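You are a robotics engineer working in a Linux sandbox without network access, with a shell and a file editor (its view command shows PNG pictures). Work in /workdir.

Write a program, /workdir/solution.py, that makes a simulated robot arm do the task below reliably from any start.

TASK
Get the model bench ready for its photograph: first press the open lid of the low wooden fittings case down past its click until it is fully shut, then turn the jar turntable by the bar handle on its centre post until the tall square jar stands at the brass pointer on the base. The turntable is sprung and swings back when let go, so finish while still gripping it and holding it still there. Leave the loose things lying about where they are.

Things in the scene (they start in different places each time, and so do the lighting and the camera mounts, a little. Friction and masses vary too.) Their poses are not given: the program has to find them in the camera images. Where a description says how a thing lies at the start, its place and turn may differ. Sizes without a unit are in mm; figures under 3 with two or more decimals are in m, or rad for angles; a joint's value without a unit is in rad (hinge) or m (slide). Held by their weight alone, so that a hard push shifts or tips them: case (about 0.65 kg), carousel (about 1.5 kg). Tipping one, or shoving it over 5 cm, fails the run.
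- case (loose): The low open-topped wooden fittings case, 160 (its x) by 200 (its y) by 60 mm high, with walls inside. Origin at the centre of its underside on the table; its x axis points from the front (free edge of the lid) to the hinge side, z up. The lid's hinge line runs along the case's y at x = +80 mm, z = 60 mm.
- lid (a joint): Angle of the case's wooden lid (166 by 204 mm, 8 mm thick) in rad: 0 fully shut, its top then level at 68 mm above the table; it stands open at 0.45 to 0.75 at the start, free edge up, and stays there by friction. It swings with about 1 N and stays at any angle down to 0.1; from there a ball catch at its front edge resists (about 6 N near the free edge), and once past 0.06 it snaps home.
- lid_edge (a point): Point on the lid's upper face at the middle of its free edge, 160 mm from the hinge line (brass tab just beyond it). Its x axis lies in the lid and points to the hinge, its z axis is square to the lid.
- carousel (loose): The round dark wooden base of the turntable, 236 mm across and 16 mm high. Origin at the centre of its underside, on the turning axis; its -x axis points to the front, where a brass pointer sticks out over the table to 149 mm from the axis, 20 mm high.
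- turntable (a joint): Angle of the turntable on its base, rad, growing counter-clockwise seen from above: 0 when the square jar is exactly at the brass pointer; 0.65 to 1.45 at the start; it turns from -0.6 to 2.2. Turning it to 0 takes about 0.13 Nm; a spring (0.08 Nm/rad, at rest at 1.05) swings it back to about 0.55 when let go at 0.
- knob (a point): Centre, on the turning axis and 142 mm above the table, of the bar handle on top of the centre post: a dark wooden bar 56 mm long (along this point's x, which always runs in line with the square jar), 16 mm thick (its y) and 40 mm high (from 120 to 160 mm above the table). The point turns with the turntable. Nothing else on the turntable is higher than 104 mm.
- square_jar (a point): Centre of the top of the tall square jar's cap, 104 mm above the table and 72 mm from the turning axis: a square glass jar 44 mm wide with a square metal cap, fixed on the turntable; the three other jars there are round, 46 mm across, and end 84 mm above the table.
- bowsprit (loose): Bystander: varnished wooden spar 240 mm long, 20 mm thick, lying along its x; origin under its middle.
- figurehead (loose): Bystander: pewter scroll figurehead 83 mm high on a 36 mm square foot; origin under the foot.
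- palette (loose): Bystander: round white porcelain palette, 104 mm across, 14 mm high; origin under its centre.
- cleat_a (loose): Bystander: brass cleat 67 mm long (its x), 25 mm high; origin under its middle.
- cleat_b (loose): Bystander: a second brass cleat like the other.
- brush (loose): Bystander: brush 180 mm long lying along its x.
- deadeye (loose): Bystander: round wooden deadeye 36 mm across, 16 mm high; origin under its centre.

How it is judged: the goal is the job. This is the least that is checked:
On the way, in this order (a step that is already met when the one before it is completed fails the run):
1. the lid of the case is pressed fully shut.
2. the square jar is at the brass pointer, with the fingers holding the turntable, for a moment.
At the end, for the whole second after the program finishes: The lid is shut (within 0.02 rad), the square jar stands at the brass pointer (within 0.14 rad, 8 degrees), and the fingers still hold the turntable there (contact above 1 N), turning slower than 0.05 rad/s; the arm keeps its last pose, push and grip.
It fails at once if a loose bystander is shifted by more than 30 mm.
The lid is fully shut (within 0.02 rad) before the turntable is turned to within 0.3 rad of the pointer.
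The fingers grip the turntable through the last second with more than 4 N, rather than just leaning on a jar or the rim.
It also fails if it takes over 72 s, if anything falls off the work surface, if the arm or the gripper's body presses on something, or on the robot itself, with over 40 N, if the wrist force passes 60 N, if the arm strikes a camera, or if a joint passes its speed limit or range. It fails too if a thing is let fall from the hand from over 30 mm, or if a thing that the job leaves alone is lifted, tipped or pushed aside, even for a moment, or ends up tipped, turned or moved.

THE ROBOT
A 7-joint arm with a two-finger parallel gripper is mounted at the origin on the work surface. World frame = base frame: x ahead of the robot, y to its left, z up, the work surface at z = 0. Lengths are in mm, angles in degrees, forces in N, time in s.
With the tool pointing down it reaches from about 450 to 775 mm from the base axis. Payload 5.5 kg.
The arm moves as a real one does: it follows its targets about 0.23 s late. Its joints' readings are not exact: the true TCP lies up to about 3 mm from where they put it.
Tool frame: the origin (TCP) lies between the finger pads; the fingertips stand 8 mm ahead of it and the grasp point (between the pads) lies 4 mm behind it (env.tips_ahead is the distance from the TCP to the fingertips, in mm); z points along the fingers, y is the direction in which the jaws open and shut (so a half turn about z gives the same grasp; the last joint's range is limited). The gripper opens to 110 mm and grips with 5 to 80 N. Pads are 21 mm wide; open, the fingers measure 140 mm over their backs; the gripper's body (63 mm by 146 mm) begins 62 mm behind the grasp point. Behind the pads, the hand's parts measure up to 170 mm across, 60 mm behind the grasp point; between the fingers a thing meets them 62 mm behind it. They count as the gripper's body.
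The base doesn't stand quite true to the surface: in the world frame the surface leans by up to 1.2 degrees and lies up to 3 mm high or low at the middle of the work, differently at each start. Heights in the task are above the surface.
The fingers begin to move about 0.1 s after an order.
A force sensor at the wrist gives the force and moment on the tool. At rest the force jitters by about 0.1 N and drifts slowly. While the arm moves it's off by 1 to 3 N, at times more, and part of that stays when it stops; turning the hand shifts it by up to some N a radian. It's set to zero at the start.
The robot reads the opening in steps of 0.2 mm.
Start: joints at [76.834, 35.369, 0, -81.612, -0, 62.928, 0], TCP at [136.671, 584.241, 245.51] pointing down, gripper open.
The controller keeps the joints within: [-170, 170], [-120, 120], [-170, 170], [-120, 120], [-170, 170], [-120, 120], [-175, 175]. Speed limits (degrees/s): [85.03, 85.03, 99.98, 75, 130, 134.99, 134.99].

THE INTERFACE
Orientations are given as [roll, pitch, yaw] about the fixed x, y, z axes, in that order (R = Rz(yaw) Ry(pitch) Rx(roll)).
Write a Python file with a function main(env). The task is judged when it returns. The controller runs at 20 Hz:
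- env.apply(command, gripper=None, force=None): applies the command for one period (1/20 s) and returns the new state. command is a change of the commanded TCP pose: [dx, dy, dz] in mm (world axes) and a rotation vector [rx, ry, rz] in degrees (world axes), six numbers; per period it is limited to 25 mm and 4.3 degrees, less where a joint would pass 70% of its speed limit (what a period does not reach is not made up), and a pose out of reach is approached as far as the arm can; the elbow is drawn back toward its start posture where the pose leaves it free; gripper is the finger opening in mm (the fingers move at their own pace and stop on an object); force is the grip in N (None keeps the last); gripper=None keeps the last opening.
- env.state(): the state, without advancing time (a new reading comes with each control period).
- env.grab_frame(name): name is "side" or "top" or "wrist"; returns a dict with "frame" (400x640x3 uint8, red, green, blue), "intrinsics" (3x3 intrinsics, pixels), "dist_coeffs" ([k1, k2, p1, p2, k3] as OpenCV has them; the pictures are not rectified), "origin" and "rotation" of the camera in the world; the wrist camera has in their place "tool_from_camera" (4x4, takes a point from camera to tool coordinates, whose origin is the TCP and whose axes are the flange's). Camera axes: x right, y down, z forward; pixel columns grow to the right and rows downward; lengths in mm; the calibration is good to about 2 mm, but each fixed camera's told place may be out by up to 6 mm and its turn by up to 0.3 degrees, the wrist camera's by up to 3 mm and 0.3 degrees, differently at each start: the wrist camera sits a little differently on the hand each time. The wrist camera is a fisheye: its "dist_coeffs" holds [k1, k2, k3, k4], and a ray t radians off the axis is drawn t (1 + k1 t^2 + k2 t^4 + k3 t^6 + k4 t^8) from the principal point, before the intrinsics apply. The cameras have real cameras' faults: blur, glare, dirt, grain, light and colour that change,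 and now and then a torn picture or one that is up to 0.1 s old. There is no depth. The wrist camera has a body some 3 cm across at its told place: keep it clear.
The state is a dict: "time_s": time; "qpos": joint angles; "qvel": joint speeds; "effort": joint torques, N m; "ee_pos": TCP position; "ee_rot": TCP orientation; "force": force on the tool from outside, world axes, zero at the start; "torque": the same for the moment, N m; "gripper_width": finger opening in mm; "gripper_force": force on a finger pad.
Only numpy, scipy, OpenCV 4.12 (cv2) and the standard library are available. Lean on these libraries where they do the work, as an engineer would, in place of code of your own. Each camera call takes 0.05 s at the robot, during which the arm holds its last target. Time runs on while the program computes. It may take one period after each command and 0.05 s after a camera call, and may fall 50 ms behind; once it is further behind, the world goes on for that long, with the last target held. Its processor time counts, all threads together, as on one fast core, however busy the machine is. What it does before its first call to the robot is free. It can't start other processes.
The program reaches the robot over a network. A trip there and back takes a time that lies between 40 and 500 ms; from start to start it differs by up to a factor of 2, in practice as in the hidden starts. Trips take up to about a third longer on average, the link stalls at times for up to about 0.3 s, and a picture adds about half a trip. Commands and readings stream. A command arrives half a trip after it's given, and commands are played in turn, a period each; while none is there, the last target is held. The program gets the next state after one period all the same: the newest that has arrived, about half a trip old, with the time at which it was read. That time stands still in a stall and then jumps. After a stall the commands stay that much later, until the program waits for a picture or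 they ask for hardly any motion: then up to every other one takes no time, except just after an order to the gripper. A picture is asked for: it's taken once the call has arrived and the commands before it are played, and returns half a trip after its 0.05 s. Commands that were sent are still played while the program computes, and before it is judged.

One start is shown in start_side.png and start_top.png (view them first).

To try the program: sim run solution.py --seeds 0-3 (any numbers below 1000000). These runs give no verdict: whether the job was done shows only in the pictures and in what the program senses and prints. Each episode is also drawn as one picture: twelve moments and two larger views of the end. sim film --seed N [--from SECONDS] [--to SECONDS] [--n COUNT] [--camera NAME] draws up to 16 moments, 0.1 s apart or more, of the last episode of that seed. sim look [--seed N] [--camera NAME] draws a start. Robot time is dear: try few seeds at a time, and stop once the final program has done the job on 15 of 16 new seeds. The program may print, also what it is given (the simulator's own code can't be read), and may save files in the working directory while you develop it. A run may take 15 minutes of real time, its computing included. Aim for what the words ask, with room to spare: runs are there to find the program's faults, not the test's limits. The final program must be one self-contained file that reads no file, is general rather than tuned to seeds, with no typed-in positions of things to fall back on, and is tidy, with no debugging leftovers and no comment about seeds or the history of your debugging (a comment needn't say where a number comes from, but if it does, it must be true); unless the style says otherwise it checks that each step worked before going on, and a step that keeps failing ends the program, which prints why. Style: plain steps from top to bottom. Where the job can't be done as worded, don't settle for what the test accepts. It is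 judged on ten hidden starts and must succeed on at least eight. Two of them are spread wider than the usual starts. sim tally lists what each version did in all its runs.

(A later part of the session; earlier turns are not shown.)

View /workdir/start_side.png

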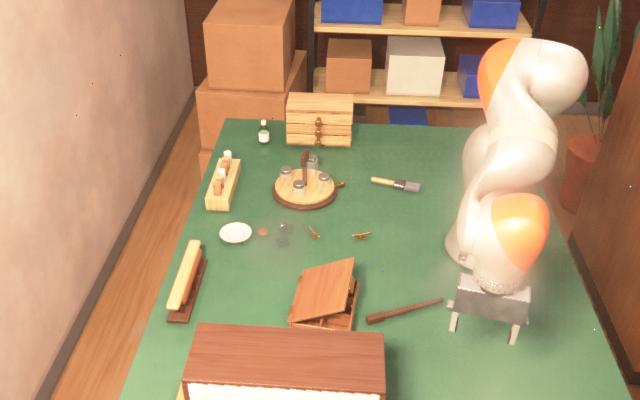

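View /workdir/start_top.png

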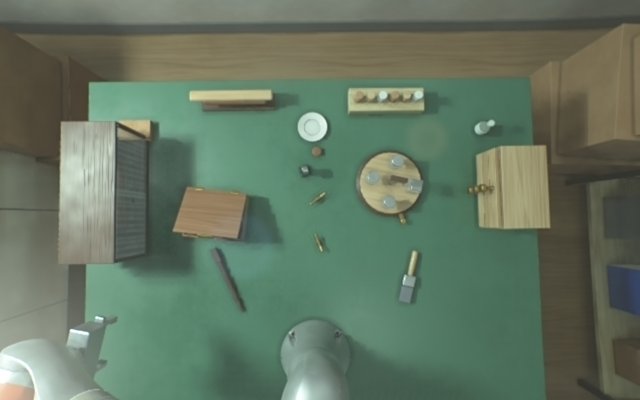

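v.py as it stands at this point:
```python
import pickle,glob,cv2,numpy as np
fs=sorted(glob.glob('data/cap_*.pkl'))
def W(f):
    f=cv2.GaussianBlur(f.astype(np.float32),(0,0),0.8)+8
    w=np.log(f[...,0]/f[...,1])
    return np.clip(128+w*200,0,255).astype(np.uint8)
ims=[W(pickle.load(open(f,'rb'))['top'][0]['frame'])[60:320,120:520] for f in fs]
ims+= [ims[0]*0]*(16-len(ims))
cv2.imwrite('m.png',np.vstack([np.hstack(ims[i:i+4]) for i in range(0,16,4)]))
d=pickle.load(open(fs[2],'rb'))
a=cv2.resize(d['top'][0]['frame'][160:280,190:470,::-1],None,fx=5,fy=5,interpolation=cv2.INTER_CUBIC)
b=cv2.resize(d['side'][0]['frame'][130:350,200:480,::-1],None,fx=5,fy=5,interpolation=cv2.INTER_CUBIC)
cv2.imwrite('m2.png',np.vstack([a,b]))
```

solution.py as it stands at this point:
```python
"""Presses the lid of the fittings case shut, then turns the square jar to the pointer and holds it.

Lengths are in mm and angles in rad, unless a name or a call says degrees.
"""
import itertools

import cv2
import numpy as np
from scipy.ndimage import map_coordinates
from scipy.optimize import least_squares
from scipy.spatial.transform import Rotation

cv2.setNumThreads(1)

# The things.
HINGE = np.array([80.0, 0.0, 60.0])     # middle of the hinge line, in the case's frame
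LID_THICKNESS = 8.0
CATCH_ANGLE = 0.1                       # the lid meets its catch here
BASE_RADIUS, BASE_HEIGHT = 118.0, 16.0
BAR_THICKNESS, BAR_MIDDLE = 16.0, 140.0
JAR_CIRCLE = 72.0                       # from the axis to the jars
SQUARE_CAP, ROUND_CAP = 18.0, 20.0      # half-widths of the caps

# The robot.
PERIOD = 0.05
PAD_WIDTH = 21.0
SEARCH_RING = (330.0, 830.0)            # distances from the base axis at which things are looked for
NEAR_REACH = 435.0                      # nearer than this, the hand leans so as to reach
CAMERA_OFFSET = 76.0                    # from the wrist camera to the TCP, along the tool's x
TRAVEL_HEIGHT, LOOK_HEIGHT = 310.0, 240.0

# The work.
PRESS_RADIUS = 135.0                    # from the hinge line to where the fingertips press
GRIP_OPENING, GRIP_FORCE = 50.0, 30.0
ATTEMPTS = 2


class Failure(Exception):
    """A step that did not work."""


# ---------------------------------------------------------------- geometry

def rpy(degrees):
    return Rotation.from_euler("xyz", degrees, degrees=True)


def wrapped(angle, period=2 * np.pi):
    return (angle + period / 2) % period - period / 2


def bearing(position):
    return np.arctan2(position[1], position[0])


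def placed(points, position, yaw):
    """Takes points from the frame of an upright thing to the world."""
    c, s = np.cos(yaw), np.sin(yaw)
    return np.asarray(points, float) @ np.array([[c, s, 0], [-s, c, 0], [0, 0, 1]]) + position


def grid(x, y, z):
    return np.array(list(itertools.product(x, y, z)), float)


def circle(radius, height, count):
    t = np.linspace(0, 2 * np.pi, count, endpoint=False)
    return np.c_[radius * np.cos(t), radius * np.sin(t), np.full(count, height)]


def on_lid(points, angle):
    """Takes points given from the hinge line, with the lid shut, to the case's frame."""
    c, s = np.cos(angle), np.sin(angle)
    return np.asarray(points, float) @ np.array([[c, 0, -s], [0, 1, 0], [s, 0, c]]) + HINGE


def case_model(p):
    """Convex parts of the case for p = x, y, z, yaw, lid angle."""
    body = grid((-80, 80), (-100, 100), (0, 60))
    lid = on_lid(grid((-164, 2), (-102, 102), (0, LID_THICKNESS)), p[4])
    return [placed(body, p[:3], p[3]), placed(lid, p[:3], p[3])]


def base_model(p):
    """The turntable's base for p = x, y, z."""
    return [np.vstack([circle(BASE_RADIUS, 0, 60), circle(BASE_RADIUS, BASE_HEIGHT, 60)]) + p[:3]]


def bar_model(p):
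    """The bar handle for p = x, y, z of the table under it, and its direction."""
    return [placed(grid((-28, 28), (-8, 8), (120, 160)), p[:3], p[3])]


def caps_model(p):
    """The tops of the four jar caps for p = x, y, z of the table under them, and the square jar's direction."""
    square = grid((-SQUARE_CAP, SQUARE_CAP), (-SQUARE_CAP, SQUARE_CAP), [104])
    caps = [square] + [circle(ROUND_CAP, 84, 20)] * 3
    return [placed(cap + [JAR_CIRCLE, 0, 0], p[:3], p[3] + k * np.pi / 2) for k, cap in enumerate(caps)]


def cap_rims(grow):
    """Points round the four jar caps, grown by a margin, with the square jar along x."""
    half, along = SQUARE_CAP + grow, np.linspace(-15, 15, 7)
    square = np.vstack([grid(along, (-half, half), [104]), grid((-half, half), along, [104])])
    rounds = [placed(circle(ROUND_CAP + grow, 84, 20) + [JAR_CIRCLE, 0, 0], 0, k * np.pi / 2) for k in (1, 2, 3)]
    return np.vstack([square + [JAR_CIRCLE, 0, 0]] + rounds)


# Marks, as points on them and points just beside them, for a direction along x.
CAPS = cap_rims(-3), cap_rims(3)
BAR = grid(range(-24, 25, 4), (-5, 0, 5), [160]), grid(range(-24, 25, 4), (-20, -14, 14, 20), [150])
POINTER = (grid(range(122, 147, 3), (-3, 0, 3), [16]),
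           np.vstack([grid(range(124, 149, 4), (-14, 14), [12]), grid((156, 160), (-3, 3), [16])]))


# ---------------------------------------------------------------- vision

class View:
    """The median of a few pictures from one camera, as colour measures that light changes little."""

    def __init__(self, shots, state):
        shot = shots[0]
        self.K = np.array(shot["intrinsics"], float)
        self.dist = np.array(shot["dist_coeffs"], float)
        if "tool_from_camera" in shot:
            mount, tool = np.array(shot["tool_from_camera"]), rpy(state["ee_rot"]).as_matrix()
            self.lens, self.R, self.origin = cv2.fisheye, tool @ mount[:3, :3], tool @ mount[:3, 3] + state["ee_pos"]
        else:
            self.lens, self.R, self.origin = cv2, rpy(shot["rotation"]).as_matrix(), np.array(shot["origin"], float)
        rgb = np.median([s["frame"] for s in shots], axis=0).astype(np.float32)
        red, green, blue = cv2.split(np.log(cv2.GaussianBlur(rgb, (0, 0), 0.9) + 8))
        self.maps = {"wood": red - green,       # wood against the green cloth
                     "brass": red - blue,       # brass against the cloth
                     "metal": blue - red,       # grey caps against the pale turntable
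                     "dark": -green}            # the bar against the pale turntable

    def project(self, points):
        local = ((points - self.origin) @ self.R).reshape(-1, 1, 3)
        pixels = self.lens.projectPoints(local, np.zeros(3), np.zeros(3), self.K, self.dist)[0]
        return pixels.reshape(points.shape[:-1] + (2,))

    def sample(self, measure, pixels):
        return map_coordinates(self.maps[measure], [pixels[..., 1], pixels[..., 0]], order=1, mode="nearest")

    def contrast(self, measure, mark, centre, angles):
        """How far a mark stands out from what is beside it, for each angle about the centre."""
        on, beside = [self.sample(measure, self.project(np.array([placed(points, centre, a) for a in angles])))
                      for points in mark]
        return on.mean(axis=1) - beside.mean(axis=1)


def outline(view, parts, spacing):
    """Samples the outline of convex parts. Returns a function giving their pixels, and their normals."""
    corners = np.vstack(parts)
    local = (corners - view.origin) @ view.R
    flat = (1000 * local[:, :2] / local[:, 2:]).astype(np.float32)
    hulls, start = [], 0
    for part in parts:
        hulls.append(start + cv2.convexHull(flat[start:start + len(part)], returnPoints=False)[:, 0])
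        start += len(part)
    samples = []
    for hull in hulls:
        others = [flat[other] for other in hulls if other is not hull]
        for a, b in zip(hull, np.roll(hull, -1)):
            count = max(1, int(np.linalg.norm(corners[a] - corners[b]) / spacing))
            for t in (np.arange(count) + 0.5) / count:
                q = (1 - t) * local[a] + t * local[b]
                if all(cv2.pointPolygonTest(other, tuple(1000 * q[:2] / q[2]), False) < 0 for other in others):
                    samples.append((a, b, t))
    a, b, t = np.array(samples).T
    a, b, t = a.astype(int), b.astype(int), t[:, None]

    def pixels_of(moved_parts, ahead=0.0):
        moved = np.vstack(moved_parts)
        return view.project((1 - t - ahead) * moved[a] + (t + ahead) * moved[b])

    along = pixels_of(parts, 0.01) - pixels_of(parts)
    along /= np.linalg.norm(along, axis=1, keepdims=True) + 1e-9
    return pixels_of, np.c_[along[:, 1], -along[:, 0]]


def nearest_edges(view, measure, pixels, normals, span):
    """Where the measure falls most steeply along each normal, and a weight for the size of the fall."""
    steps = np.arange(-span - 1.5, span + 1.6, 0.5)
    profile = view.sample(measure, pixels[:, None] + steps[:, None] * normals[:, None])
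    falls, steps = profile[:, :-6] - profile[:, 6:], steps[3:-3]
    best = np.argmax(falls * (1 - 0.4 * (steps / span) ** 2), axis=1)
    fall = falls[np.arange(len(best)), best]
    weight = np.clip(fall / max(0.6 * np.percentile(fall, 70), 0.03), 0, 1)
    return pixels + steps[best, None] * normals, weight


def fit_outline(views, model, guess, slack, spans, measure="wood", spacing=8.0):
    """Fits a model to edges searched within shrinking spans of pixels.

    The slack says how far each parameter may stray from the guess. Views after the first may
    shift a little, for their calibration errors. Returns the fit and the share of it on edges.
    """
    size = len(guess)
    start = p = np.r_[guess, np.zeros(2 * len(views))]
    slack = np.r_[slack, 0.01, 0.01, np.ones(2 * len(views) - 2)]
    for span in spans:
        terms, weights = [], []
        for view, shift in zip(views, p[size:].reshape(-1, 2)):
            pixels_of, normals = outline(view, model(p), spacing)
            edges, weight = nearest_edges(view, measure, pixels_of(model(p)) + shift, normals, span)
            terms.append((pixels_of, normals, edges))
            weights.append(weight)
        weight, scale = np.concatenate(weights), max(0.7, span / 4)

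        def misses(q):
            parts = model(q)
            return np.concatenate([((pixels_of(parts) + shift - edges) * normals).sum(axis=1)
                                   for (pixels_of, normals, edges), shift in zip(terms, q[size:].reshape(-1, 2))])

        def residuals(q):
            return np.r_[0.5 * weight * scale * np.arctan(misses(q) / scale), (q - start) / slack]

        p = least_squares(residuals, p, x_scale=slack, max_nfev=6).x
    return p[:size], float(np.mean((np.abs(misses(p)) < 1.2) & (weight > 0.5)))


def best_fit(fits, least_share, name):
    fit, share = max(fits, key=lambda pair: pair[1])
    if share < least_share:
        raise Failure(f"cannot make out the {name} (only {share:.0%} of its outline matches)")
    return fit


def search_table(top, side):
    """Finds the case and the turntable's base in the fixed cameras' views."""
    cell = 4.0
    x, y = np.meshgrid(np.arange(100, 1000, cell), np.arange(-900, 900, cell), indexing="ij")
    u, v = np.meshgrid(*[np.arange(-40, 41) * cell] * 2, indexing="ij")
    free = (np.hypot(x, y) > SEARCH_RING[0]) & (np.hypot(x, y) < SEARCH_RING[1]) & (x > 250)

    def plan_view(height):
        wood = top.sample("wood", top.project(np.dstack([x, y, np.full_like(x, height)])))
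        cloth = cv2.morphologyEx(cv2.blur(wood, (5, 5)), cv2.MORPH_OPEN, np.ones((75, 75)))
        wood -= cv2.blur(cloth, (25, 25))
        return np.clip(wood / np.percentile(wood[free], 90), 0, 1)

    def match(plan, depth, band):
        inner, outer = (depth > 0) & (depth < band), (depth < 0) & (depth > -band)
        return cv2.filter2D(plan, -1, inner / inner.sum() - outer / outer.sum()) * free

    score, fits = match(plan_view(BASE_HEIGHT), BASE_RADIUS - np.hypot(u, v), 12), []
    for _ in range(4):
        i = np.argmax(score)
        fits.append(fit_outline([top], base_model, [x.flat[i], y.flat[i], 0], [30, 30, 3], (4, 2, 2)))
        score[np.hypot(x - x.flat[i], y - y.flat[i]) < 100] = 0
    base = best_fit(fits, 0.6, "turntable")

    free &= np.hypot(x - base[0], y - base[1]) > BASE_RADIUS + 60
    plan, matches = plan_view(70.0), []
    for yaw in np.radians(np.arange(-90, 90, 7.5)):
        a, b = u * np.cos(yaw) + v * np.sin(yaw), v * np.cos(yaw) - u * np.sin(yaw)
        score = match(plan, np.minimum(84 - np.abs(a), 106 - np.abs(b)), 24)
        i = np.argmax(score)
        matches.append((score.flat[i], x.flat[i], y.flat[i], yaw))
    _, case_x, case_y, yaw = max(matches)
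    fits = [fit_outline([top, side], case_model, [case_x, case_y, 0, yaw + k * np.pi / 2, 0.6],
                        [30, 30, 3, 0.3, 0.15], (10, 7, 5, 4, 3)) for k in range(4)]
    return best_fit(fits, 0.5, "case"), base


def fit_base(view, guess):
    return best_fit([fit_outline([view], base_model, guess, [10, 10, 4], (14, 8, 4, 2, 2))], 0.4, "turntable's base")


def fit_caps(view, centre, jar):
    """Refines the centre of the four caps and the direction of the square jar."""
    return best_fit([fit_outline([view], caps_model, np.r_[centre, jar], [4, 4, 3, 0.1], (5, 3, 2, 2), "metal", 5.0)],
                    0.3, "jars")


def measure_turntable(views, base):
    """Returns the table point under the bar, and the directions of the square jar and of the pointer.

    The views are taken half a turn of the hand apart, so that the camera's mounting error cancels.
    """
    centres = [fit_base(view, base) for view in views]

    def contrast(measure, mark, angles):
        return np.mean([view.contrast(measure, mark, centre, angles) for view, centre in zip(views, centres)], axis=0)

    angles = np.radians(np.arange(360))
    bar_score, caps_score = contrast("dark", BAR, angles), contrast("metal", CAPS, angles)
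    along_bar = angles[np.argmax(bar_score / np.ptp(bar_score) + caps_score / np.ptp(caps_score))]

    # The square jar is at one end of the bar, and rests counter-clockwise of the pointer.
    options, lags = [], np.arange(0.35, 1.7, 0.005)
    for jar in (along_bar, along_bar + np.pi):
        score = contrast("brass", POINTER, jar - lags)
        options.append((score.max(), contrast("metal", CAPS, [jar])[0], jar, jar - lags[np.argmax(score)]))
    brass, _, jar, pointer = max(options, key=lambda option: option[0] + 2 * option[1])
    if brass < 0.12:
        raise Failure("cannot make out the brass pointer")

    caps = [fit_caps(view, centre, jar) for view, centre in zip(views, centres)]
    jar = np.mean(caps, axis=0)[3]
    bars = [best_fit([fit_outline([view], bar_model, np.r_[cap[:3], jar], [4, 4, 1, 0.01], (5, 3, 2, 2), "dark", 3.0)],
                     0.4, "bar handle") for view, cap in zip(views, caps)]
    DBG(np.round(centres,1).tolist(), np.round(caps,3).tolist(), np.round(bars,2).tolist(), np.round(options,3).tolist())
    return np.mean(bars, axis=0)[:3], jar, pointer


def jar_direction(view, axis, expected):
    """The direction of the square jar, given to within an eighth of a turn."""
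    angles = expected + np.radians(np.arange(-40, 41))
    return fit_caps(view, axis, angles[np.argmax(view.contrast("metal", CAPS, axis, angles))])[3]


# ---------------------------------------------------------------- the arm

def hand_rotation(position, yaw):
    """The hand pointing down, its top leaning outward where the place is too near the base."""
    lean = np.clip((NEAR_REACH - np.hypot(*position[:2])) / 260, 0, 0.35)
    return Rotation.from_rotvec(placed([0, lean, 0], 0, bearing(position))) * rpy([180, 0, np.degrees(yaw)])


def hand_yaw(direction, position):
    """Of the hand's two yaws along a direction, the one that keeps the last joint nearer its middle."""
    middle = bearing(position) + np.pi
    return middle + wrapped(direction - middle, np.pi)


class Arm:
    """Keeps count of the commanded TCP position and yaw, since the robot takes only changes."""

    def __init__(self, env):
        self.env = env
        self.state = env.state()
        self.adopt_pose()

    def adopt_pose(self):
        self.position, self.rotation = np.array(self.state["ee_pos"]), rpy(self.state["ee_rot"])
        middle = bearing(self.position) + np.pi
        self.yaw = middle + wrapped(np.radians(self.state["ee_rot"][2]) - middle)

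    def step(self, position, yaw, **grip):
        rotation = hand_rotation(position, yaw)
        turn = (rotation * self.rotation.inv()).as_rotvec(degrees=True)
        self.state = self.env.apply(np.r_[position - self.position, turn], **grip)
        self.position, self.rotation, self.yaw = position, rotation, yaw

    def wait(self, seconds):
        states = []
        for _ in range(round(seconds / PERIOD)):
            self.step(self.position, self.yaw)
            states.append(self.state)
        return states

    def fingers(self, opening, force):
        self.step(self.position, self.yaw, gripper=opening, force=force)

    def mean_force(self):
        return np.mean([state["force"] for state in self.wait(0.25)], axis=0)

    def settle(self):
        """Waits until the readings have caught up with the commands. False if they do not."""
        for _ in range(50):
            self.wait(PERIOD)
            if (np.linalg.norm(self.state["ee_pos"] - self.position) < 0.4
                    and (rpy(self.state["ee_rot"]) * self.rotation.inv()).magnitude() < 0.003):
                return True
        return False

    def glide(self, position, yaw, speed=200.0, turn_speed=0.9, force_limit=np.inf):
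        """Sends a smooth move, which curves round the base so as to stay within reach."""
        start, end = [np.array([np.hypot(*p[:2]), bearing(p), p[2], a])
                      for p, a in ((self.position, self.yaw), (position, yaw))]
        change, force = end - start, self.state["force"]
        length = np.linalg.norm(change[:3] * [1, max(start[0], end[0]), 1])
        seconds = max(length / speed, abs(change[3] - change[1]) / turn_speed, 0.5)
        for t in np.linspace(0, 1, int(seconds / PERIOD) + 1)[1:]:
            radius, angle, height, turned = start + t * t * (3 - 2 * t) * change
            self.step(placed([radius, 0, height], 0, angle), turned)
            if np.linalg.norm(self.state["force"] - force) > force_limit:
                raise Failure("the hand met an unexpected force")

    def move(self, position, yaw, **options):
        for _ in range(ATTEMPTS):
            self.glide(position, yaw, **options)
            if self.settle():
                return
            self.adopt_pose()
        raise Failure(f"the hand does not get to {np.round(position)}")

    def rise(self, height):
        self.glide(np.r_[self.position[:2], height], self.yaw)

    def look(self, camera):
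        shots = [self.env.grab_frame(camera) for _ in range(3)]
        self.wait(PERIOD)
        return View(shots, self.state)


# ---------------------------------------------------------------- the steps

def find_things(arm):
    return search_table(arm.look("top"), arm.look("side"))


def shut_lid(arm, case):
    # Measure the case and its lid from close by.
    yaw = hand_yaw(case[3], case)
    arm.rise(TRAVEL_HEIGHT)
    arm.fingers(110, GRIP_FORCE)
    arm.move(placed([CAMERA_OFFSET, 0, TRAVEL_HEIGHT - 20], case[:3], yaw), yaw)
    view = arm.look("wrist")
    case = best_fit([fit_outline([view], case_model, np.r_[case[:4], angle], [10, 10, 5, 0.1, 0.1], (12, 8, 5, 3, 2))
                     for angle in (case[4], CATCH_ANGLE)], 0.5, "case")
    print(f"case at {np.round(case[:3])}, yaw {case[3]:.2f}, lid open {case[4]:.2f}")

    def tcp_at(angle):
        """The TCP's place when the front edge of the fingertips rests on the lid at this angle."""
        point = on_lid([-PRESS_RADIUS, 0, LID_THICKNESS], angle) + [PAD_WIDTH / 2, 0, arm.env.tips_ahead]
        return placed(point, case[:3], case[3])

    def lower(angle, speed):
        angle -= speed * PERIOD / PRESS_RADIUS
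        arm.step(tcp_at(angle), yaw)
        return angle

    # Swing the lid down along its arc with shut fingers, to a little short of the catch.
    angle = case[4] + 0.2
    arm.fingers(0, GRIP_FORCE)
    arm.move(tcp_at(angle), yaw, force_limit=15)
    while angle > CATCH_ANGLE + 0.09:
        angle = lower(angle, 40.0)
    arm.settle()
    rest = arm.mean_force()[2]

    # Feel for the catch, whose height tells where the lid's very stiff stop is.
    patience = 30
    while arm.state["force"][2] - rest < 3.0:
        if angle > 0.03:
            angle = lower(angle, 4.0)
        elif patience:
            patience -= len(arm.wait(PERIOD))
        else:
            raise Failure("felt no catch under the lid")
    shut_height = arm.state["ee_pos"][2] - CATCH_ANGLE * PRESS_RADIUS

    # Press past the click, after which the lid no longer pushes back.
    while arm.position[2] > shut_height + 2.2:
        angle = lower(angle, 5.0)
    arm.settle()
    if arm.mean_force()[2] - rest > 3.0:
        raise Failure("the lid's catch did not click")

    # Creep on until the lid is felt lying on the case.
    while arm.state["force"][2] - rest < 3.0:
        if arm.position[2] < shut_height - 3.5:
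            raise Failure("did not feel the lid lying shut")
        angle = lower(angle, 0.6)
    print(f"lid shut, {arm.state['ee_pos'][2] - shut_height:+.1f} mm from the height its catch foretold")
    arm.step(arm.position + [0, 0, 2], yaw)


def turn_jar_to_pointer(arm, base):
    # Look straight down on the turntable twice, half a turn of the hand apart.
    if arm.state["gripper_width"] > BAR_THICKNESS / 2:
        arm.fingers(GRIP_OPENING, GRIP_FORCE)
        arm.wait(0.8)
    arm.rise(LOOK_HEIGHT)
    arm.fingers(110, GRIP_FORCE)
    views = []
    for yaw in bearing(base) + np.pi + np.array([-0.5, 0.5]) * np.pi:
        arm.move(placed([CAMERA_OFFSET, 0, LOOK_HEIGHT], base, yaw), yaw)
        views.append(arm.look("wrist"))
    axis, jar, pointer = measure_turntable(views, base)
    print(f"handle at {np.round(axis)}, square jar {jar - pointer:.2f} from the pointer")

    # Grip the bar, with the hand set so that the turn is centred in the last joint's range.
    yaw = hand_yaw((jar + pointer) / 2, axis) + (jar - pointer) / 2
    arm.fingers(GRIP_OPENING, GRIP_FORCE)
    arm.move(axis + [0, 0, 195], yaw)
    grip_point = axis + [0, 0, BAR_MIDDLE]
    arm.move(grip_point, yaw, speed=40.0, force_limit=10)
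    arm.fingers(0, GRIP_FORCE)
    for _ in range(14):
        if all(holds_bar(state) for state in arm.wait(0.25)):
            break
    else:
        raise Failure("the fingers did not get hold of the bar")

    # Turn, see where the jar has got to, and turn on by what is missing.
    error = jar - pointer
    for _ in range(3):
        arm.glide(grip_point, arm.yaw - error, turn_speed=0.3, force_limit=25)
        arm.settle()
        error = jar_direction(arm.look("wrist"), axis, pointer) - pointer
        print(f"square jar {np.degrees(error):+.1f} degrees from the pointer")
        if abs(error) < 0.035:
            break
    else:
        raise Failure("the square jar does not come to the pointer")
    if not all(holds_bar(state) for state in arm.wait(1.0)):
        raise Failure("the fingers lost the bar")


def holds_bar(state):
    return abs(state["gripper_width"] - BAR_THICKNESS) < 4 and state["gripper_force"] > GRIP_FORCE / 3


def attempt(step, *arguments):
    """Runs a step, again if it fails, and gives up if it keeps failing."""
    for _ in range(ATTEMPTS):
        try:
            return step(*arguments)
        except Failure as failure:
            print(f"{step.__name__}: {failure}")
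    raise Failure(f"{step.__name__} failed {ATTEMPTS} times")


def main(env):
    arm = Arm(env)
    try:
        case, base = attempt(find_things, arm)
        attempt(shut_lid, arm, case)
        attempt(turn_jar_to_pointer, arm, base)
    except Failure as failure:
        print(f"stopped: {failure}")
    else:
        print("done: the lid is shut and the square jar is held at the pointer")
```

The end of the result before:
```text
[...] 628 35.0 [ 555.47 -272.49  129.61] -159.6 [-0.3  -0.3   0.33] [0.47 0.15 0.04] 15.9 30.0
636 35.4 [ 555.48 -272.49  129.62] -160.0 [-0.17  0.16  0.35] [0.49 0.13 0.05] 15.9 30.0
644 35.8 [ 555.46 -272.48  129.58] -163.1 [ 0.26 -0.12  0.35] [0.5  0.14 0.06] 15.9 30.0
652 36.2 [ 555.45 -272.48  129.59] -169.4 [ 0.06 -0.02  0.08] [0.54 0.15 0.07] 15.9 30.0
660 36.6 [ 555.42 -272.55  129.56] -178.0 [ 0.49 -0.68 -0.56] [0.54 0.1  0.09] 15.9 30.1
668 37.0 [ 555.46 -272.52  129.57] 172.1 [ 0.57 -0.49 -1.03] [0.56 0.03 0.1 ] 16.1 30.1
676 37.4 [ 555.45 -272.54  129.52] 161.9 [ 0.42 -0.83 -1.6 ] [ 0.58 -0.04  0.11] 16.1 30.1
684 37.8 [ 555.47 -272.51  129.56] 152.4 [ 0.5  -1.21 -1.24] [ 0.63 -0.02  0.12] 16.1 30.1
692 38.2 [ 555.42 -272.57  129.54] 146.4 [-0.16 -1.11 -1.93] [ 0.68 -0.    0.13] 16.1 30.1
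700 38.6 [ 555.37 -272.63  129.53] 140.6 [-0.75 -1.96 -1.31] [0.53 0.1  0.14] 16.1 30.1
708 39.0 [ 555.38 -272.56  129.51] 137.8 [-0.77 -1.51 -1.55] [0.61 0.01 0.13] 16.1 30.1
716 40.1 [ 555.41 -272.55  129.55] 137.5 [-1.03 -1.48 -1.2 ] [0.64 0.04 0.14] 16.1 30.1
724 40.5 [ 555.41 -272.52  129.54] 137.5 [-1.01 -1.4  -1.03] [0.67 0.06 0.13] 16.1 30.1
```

```bash
cd /workdir; python3 - <<'E'
s=open('solution.py').read()
def rep(a,b):
    global s
    assert s.count(a)==1,a
    s=s.replace(a,b)
def between(a,b,new):
    global s
    i=s.index(a);j=s.index(b,i)
    s=s[:i]+new+s[j:]
between('    score, fits = match(plan_view(BASE','def fit_base','''    def peaks(score, count):
        for _ in range(count):
            i = np.argmax(score)
            score[np.hypot(x - x.flat[i], y - y.flat[i]) < 100] = 0
            yield i

    score = match(plan_view(BASE_HEIGHT), BASE_RADIUS - np.hypot(u, v), 12)
    base = best_fit([fit_outline([top], base_model, [x.flat[i], y.flat[i], 0], [30, 30, 3], (4, 2, 2))
                     for i in peaks(score, 4)], 0.6, "turntable")

    free &= np.hypot(x - base[0], y - base[1]) > BASE_RADIUS + 60
    plan, yaws, scores = plan_view(70.0), np.radians(np.arange(-90, 90, 7.5)), []
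    for yaw in yaws:
        a, b = u * np.cos(yaw) + v * np.sin(yaw), v * np.cos(yaw) - u * np.sin(yaw)
        scores.append(match(plan, np.minimum(84 - np.abs(a), 106 - np.abs(b)), 24))
    best_yaw = yaws[np.argmax(scores, axis=0)]
    guesses = [[x.flat[i], y.flat[i], 0, best_yaw.flat[i] + k * np.pi / 2, 0.6]
               for i in peaks(np.max(scores, axis=0), 2) for k in range(4)]
    case = best_fit([fit_outline([top, side], case_model, guess, [30, 30, 3, 0.3, 0.15], (10, 7, 5, 4, 3))
                     for guess in guesses], 0.5, "case")
    return case, base


''')
between('def fit_base','def measure_turntable','''def fit_caps(view, centre, jar):
    return fit_outline([view], caps_model, np.r_[centre, jar], [4, 4, 3, 0.1], (5, 3, 2, 2), "metal", 5.0)


def fit_handle(view, centre, jar):
    """Refines the bar's pose by the caps and then by the bar itself. Either will do if glare hides the other."""
    caps, caps_share = fit_caps(view, centre, jar)
    guess, yaw_slack = (caps, 0.01) if caps_share > 0.5 else (np.r_[centre, jar], 0.1)
    bar, bar_share = fit_outline([view], bar_model, guess, [4, 4, 1, yaw_slack], (5, 3, 2, 2), "dark", 3.0)
    if max(caps_share, bar_share) <= 0.5:
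        raise Failure("cannot make out the bar handle or the jars")
    return bar if bar_share > 0.5 else caps


''')
rep('    centres = [fit_base(view, base) for view in views]\n','''    centres = [best_fit([fit_outline([view], base_model, base, [10, 10, 4], (14, 8, 4, 2, 2))], 0.4, "turntable")
               for view in views]
''')
between('    bar_score, caps_score','\n    # The square jar is at','''    along_bar = angles[np.argmax(contrast("dark", BAR, angles) + 3 * contrast("metal", CAPS, angles))]
''')
between('    caps = [fit_caps(view, centre, jar) for','# ---------------------------------------------------------------- the arm','''    bar = np.mean([fit_handle(view, centre, jar) for view, centre in zip(views, centres)], axis=0)
    return bar[:3], bar[3], pointer


def jar_error(view, axis, pointer):
    """How far the jars show the turntable to be from the pointer, or None if they cannot be made out."""
    angles = pointer + np.radians(np.arange(-40, 41))
    caps, share = fit_caps(view, axis, angles[np.argmax(view.contrast("metal", CAPS, axis, angles))])
    return caps[3] - pointer if share > 0.4 else None


''')
rep('''    while arm.position[2] > shut_height + 2.2:
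        angle = lower(angle, 5.0)
    arm.settle()
    if arm.mean_force()[2] - rest > 3.0:
''','''    peak = 0.0
    while arm.position[2] > shut_height + 2.2:
        angle = lower(angle, 5.0)
        peak = max(peak, arm.state["force"][2] - rest)
    arm.settle()
    if peak < 4.5 or arm.mean_force()[2] - rest > 3.0:
''')
rep('''    print(f"lid shut, {arm.state['ee_pos'][2] - shut_height:+.1f} mm from the height its catch foretold")
    arm.step(arm.position + [0, 0, 2], yaw)
''','''    print(f"lid clicked at {peak:.0f} N and lies shut")
    arm.step(arm.position + [0, 0, 2], yaw)
    arm.rise(LOOK_HEIGHT)
''')
between('    if arm.state["gripper_width"] > BAR','    views = []','''    arm.fingers(110, GRIP_FORCE)
    arm.wait(0.4)
    arm.rise(LOOK_HEIGHT)
''')
between('    # Turn, see where','def attempt','''    # Turn, see where the jars have got to, and turn on by what is missing.
    error = jar - pointer
    for _ in range(3):
        arm.glide(grip_point, arm.yaw - error, turn_speed=0.3, force_limit=25)
        arm.settle()
        error = jar_error(arm.look("wrist"), axis, pointer)
        if error is None:
            print("the jars do not show in the picture: going by the bar, which lies flat between the pads")
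            break
        print(f"square jar {np.degrees(error):+.1f} degrees from the pointer")
        if abs(error) < 0.045:
            break
    else:
        raise Failure("the square jar does not come to the pointer")
    if not all(holds_bar(state) for state in arm.wait(1.0)):
        raise Failure("the fingers lost the bar")


''')
rep('def turn_jar_to_pointer','''def holds_bar(state):
    """True if the bar lies flat between the pads: held askew, it would force them further apart."""
    return abs(state["gripper_width"] - BAR_THICKNESS) < 1.5 and state["gripper_force"] > GRIP_FORCE / 2


def turn_jar_to_pointer''')
rep('50.0, 30.0','50.0, 25.0')
open('solution.py','w').write(s)
E
cat > dbg_extra.py <<'E'
_fo=fit_outline; SH=[]
def fit_outline(views,model,*a,**k):
    r=_fo(views,model,*a,**k); SH.append(model.__name__[:3]+'%d'%(r[1]*100)); return r
_m2=main
def main(env):
    try:_m2(env)
    finally: print(' '.join(SH))
E
cat > t4.py <<'E'
import pickle,glob,sys
import solution as S_
from solution import *
rng=np.random.default_rng(0)
_fo=S_.fit_outline; SH=[]
def fo(views,model,*a,**k):
    r=_fo(views,model,*a,**k); SH.append(model.__name__[:3]+'%d'%(r[1]*100)); return r
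S_.fit_outline=fo
def deg(sh,mode):
    out=[]
    for s in sh:
        f=s['frame'].astype(np.float32)
        if mode=='bright': f=f*1.7
        if mode=='dark': f=f*.35+rng.normal(0,5,f.shape)
        if mode=='haze': f=cv2.GaussianBlur(f,(0,0),1.5)*.5+110+rng.normal(0,4,f.shape)
        if mode=='tint': f=f*[1.3,1,.7]
        out.append(dict(s,frame=np.clip(f,0,255).astype(np.uint8)))
    return out
for f in sorted(glob.glob('data/r_*'))[-int(sys.argv[1]):]:
    L,S=pickle.load(open(f,'rb'));print(f)
    for mode in('none','bright','dark','haze','tint'):
        V=[View(deg(s[1],mode),s[2]) for s in S];SH.clear()
        try:
            case,base=search_table(V[0],V[1])
            case=best_fit([fo([V[2]], case_model, np.r_[case[:4], a], [10, 10, 5, 0.1, 0.1], (12, 8, 5, 3, 2)) for a in (case[4],.1)],.5,'case')
            ax,jar,ptr=measure_turntable(V[3:5],base); e=jar_error(V[5],ax,ptr)
            print(' ',mode,np.round(case,2).tolist(),np.round(ax,1).tolist(),round(jar,3),round(ptr,3),e and round(e,3),' '.join(SH) if len(sys.argv)>2 else '')
        except Failure as e: print(' ',mode,'FAIL',e,' '.join(SH))
E
OMP_NUM_THREADS=1 python3 t4.py 3 v
python3 - <<'E'
import pickle,glob
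from solution import *
# height of the cabinet, from one corner seen in two cameras
d=pickle.load(open(sorted(glob.glob('data/cap_*'))[2],'rb'))
cv2.imwrite('m.png',np.hstack([d['top'][0]['frame'],d['side'][0]['frame']])[...,::-1])
E
```

View /workdir/m.png

```text
data/r_1799223093169252522.pkl
  none [451.92, 282.23, 8.84, 0.14, 0.74] [505.4, -99.4, -4.4] 4.374 3.083 0.002 bas93 bas46 bas33 bas31 cas84 cas28 cas60 cas28 cas48 cas39 cas45 cas40 cas100 cas60 bas90 bas90 cap92 bar100 cap84 bar94 cap63
  bright [456.32, 282.78, 5.23, 0.15, 0.75] [505.4, -99.6, -4.4] 4.375 3.086 None bas95 bas43 bas20 bas50 cas81 cas31 cas57 cas26 cas52 cas36 cas40 cas40 cas80 cas54 bas90 bas88 cap36 bar98 cap21 bar87 cap14
  dark [451.83, 282.27, 8.66, 0.14, 0.74] [505.4, -99.4, -4.4] 4.373 3.081 0.004 bas91 bas59 bas56 bas45 cas71 cas42 cas62 cas32 cas54 cas38 cas45 cas43 cas100 cas60 bas90 bas90 cap90 bar100 cap81 bar93 cap69
  haze [451.92, 282.01, 7.76, 0.14, 0.74] [505.4, -99.6, -4.8] 4.375 3.081 0.01 bas98 bas68 bas39 bas29 cas80 cas30 cas61 cas33 cas48 cas43 cas47 cas45 cas100 cas62 bas90 bas93 cap93 bar100 cap82 bar100 cap59
  tint [451.36, 282.54, 10.64, 0.14, 0.74] [505.4, -99.3, -4.1] 4.373 3.081 0.004 bas93 bas50 bas28 bas41 cas84 cas28 cas61 cas29 cas62 cas39 cas44 cas39 cas97 cas61 bas90 bas90 cap95 bar100 cap89 bar91 cap63
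data/r_1799223093169299472.pkl
  none [501.05, -169.72, 2.14, -0.01, 0.72] [646.0, 112.2, -9.4] 3.786 2.592 0.007 bas96 bas60 bas29 bas28 cas96 cas42 cas68 cas44 cas47 cas36 cas42 cas34 cas92 cas58 bas90 bas95 cap89 bar100 cap85 bar93 cap55
  bright [501.1, -169.71, 2.29, -0.01, 0.71] [646.0, 112.2, -9.3] 3.785 2.592 0.006 bas96 bas59 bas28 bas31 cas95 cas42 cas65 cas40 cas60 cas34 cas41 cas35 cas92 cas60 bas90 bas95 cap88 bar100 cap85 bar88 cap54
  dark [501.43, -169.9, 1.65, -0.01, 0.71] [646.0, 112.4, -8.7] 3.786 2.582 0.054 bas90 bas58 bas50 bas50 cas94 cas41 cas64 cas38 cas46 cas37 cas37 cas41 cas93 cas63 bas80 bas93 cap89 bar97 cap85 bar97 cap52
  haze [501.07, -169.77, 0.64, -0.01, 0.72] [645.9, 112.5, -8.4] 3.787 2.587 0.011 bas96 bas65 bas32 bas43 cas92 cas44 cas71 cas36 cas45 cas45 cas40 cas36 cas98 cas63 bas88 bas88 cap87 bar89 cap81 bar98 cap57
  tint [500.98, -169.7, 2.25, -0.01, 0.72] [646.0, 112.2, -9.3] 3.786 2.587 0.009 bas96 bas54 bas28 bas35 cas97 cas42 cas70 cas44 cas46 cas35 cas42 cas35 cas91 cas58 bas90 bas95 cap88 bar100 cap81 bar76 cap56
data/r_1799223093169343892.pkl
  none [411.09, 253.06, 4.03, -0.11, 0.65] [555.5, -272.6, -10.4] 3.499 2.401 0.013 bas98 bas54 bas43 bas37 cas90 cas33 cas69 cas27 cas47 cas35 cas40 cas33 cas92 cas89 bas88 bas93 cap95 bar88 cap84 bar72 cap47
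  bright [411.03, 253.27, 5.42, -0.11, 0.65] [555.5, -272.5, -9.8] 3.497 2.406 0.002 bas98 bas51 bas34 bas51 cas89 cas32 cas67 cas28 cas42 cas30 cas40 cas28 cas92 cas52 bas90 bas90 cap94 bar87 cap71 bar72 cap48
  dark [411.06, 252.67, 3.67, -0.11, 0.65] [555.6, -272.5, -8.6] 3.499 2.401 0.024 bas96 bas54 bas57 bas50 cas85 cas38 cas64 cas28 cas43 cas39 cas44 cas41 cas95 cas54 bas68 bas83 cap87 bar86 cap84 bar66 cap54
  haze [411.04, 252.55, 3.18, -0.11, 0.65] [555.6, -272.8, -10.3] 3.499 2.401 0.011 bas98 bas59 bas54 bas29 cas91 cas37 cas76 cas31 cas49 cas45 cas47 cas43 cas97 cas60 bas91 bas91 cap88 bar93 cap82 bar80 cap48
  tint [411.03, 253.09, 4.25, -0.11, 0.65] [555.5, -272.6, -10.6] 3.499 2.406 -0.002 bas98 bas56 bas45 bas34 cas91 cas33 cas68 cas27 cas60 cas37 cas42 cas34 cas92 cas53 bas90 bas90 cap96 bar88 cap88 bar73 cap48
```

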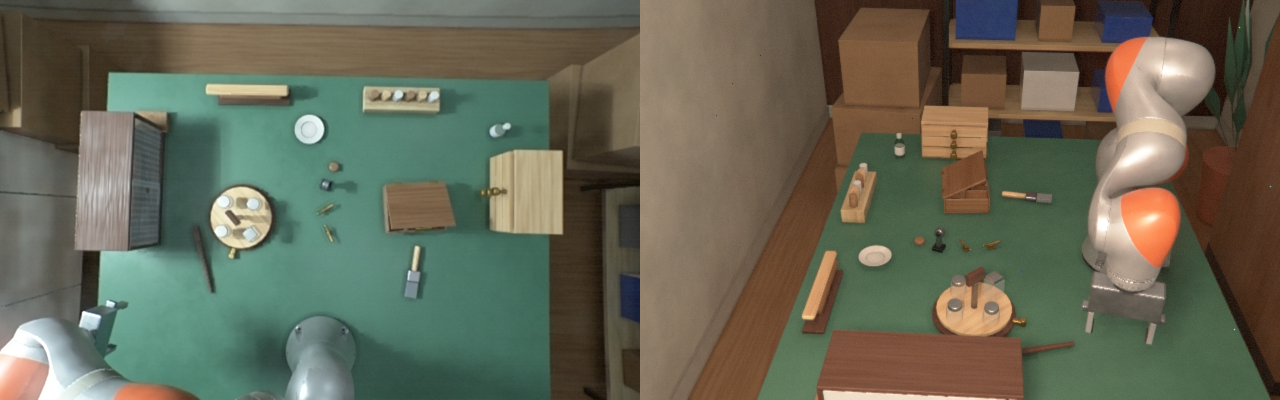

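```bash
cd /workdir; python3 - <<'E'
import pickle,glob
from solution import *
d=pickle.load(open(sorted(glob.glob('data/cap_*'))[2],'rb'))
t,s=View(d['top'],None),View(d['side'],None)
for a,b in(((128,250),(382,338)),((134,113),(193,333))):
    r=least_squares(lambda p:np.r_[t.project(p)-a,s.project(p)-b],[400,550,200.]);print(r.x,r.fun)
L,S=pickle.load(open(sorted(glob.glob('data/r_*'))[2],'rb'))
V=[View(x[1],x[2]) for x in S];case,_=search_table(V[0],V[1])
for a in(case[4],.1):print(fit_outline([V[2]], case_model, np.r_[case[:4], a], [10, 10, 5, 0.1, 0.1], (12, 8, 5, 3, 2)))
E
```

```text
[344.96934361 575.29328703 214.15697842] [-0.02863314  1.57105454 -1.1790005   0.07701941]
[765.57185541 578.64509754 216.38113903] [-0.00712781 -0.64223911  0.4691428   0.12026757]
(array([ 4.11085846e+02,  2.53062065e+02,  4.03391586e+00, -1.11652215e-01,
        6.51875692e-01]), 0.92)
(array([ 4.11335906e+02,  2.52935919e+02,  6.96995519e+00, -1.10468339e-01,
        6.06031390e-01]), 0.8979591836734694)
```

```bash
cd /workdir; sed -i 's/abs(error) < 0.045/abs(error) < 0.06/' solution.py; cat solution.py dbg_tail.py dbg_extra.py > dbg.py; sim run dbg.py --seeds 9-13
```

```text
seed 9: ran (46.4 s, 1.07 s of it while the program computed)
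  peaks (forces smoothed over 0.04 s; joint_speed as a share of its limit): {'wrist_N': 10.75, 'joint_speed': 0.54}
  printed:
    /workdir/data/r_1799223312230735275.pkl
    case at [ 587. -164.    1.], yaw 0.02, lid open 0.59
    lid clicked at 11 N and lies shut
    handle at [493. 270.  -8.], square jar 1.03 from the pointer
    square jar -0.1 degrees from the pointer
    done: the lid is shut and the square jar is held at the pointer
    bas98 bas64 bas28 bas50 cas95 cas32 cas61 cas36 cas47 cas41 cas44 cas43 cas100 cas100 bas91 bas93 cap92 bar88 cap82 bar100 cap52
seed 10: ran (43.65 s, 1.03 s of it while the program computed)
  peaks (forces smoothed over 0.04 s; joint_speed as a share of its limit): {'wrist_N': 16.15, 'joint_speed': 0.54}
  printed:
    /workdir/data/r_1799223312232906975.pkl
    case at [565. 219.   0.], yaw -0.28, lid open 0.75
    lid clicked at 10 N and lies shut
    handle at [ 579. -344.  -10.], square jar 1.30 from the pointer
    square jar +0.8 degrees from the pointer
    done: the lid is shut and the square jar is held at the pointer
    bas96 bas59 bas37 bas25 cas97 cas32 cas55 cas31 cas46 cas39 cas46 cas40 cas93 cas60 bas85 bas90 cap90 bar100 cap82 bar73 cap51
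seed 11: ran (41.88 s, 1.09 s of it while the program computed)
  peaks (forces smoothed over 0.04 s; joint_speed as a share of its limit): {'wrist_N': 9.92, 'joint_speed': 0.53}
  printed:
    /workdir/data/r_1799223312239604324.pkl
    case at [559. 184.  -3.], yaw -0.77, lid open 0.62
    lid clicked at 10 N and lies shut
    handle at [ 559. -292.   -7.], square jar 0.94 from the pointer
    square jar -0.2 degrees from the pointer
    done: the lid is shut and the square jar is held at the pointer
    bas98 bas56 bas28 bas25 cas97 cas31 cas57 cas33 cas54 cas27 cas34 cas31 cas92 cas58 bas90 bas98 cap93 bar95 cap86 bar83 cap60
seed 12: ran (48.89 s, 1.04 s of it while the program computed)
  peaks (forces smoothed over 0.04 s; joint_speed as a share of its limit): {'wrist_N': 10.58, 'joint_speed': 0.53}
  printed:
    /workdir/data/r_1799223312270444813.pkl
    case at [521. 124.   4.], yaw 0.47, lid open 0.61
    lid clicked at 11 N and lies shut
    handle at [ 605. -140.   -2.], square jar 1.37 from the pointer
    square jar -0.2 degrees from the pointer
    done: the lid is shut and the square jar is held at the pointer
    bas100 bas65 bas35 bas29 cas93 cas28 cas62 cas33 cas46 cas22 cas32 cas26 cas85 cas52 bas88 bas90 cap89 bar76 cap86 bar90 cap59
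seed 13: ran (48.17 s, 1.07 s of it while the program computed)
  peaks (forces smoothed over 0.04 s; joint_speed as a share of its limit): {'wrist_N': 10.68, 'joint_speed': 0.54}
  printed:
    /workdir/data/r_1799223344482402643.pkl
    case at [ 537. -128.    2.], yaw 0.16, lid open 0.75
    lid clicked at 11 N and lies shut
    handle at [585. 352.  -4.], square jar 0.87 from the pointer
    square jar -0.3 degrees from the pointer
    done: the lid is shut and the square jar is held at the pointer
    bas95 bas65 bas29 bas34 cas97 cas38 cas61 cas34 cas48 cas35 cas42 cas42 cas100 cas61 bas90 bas93 cap90 bar86 cap81 bar88 cap62
seed 9 drawn, picture: /workdir/pics/film_29_9.png
seed 10 drawn, picture: /workdir/pics/film_29_10.png
seed 11 drawn, picture: /workdir/pics/film_29_11.png
seed 12 drawn, picture: /workdir/pics/film_29_12.png
seed 13 drawn, picture: /workdir/pics/film_29_13.png
5 run
```

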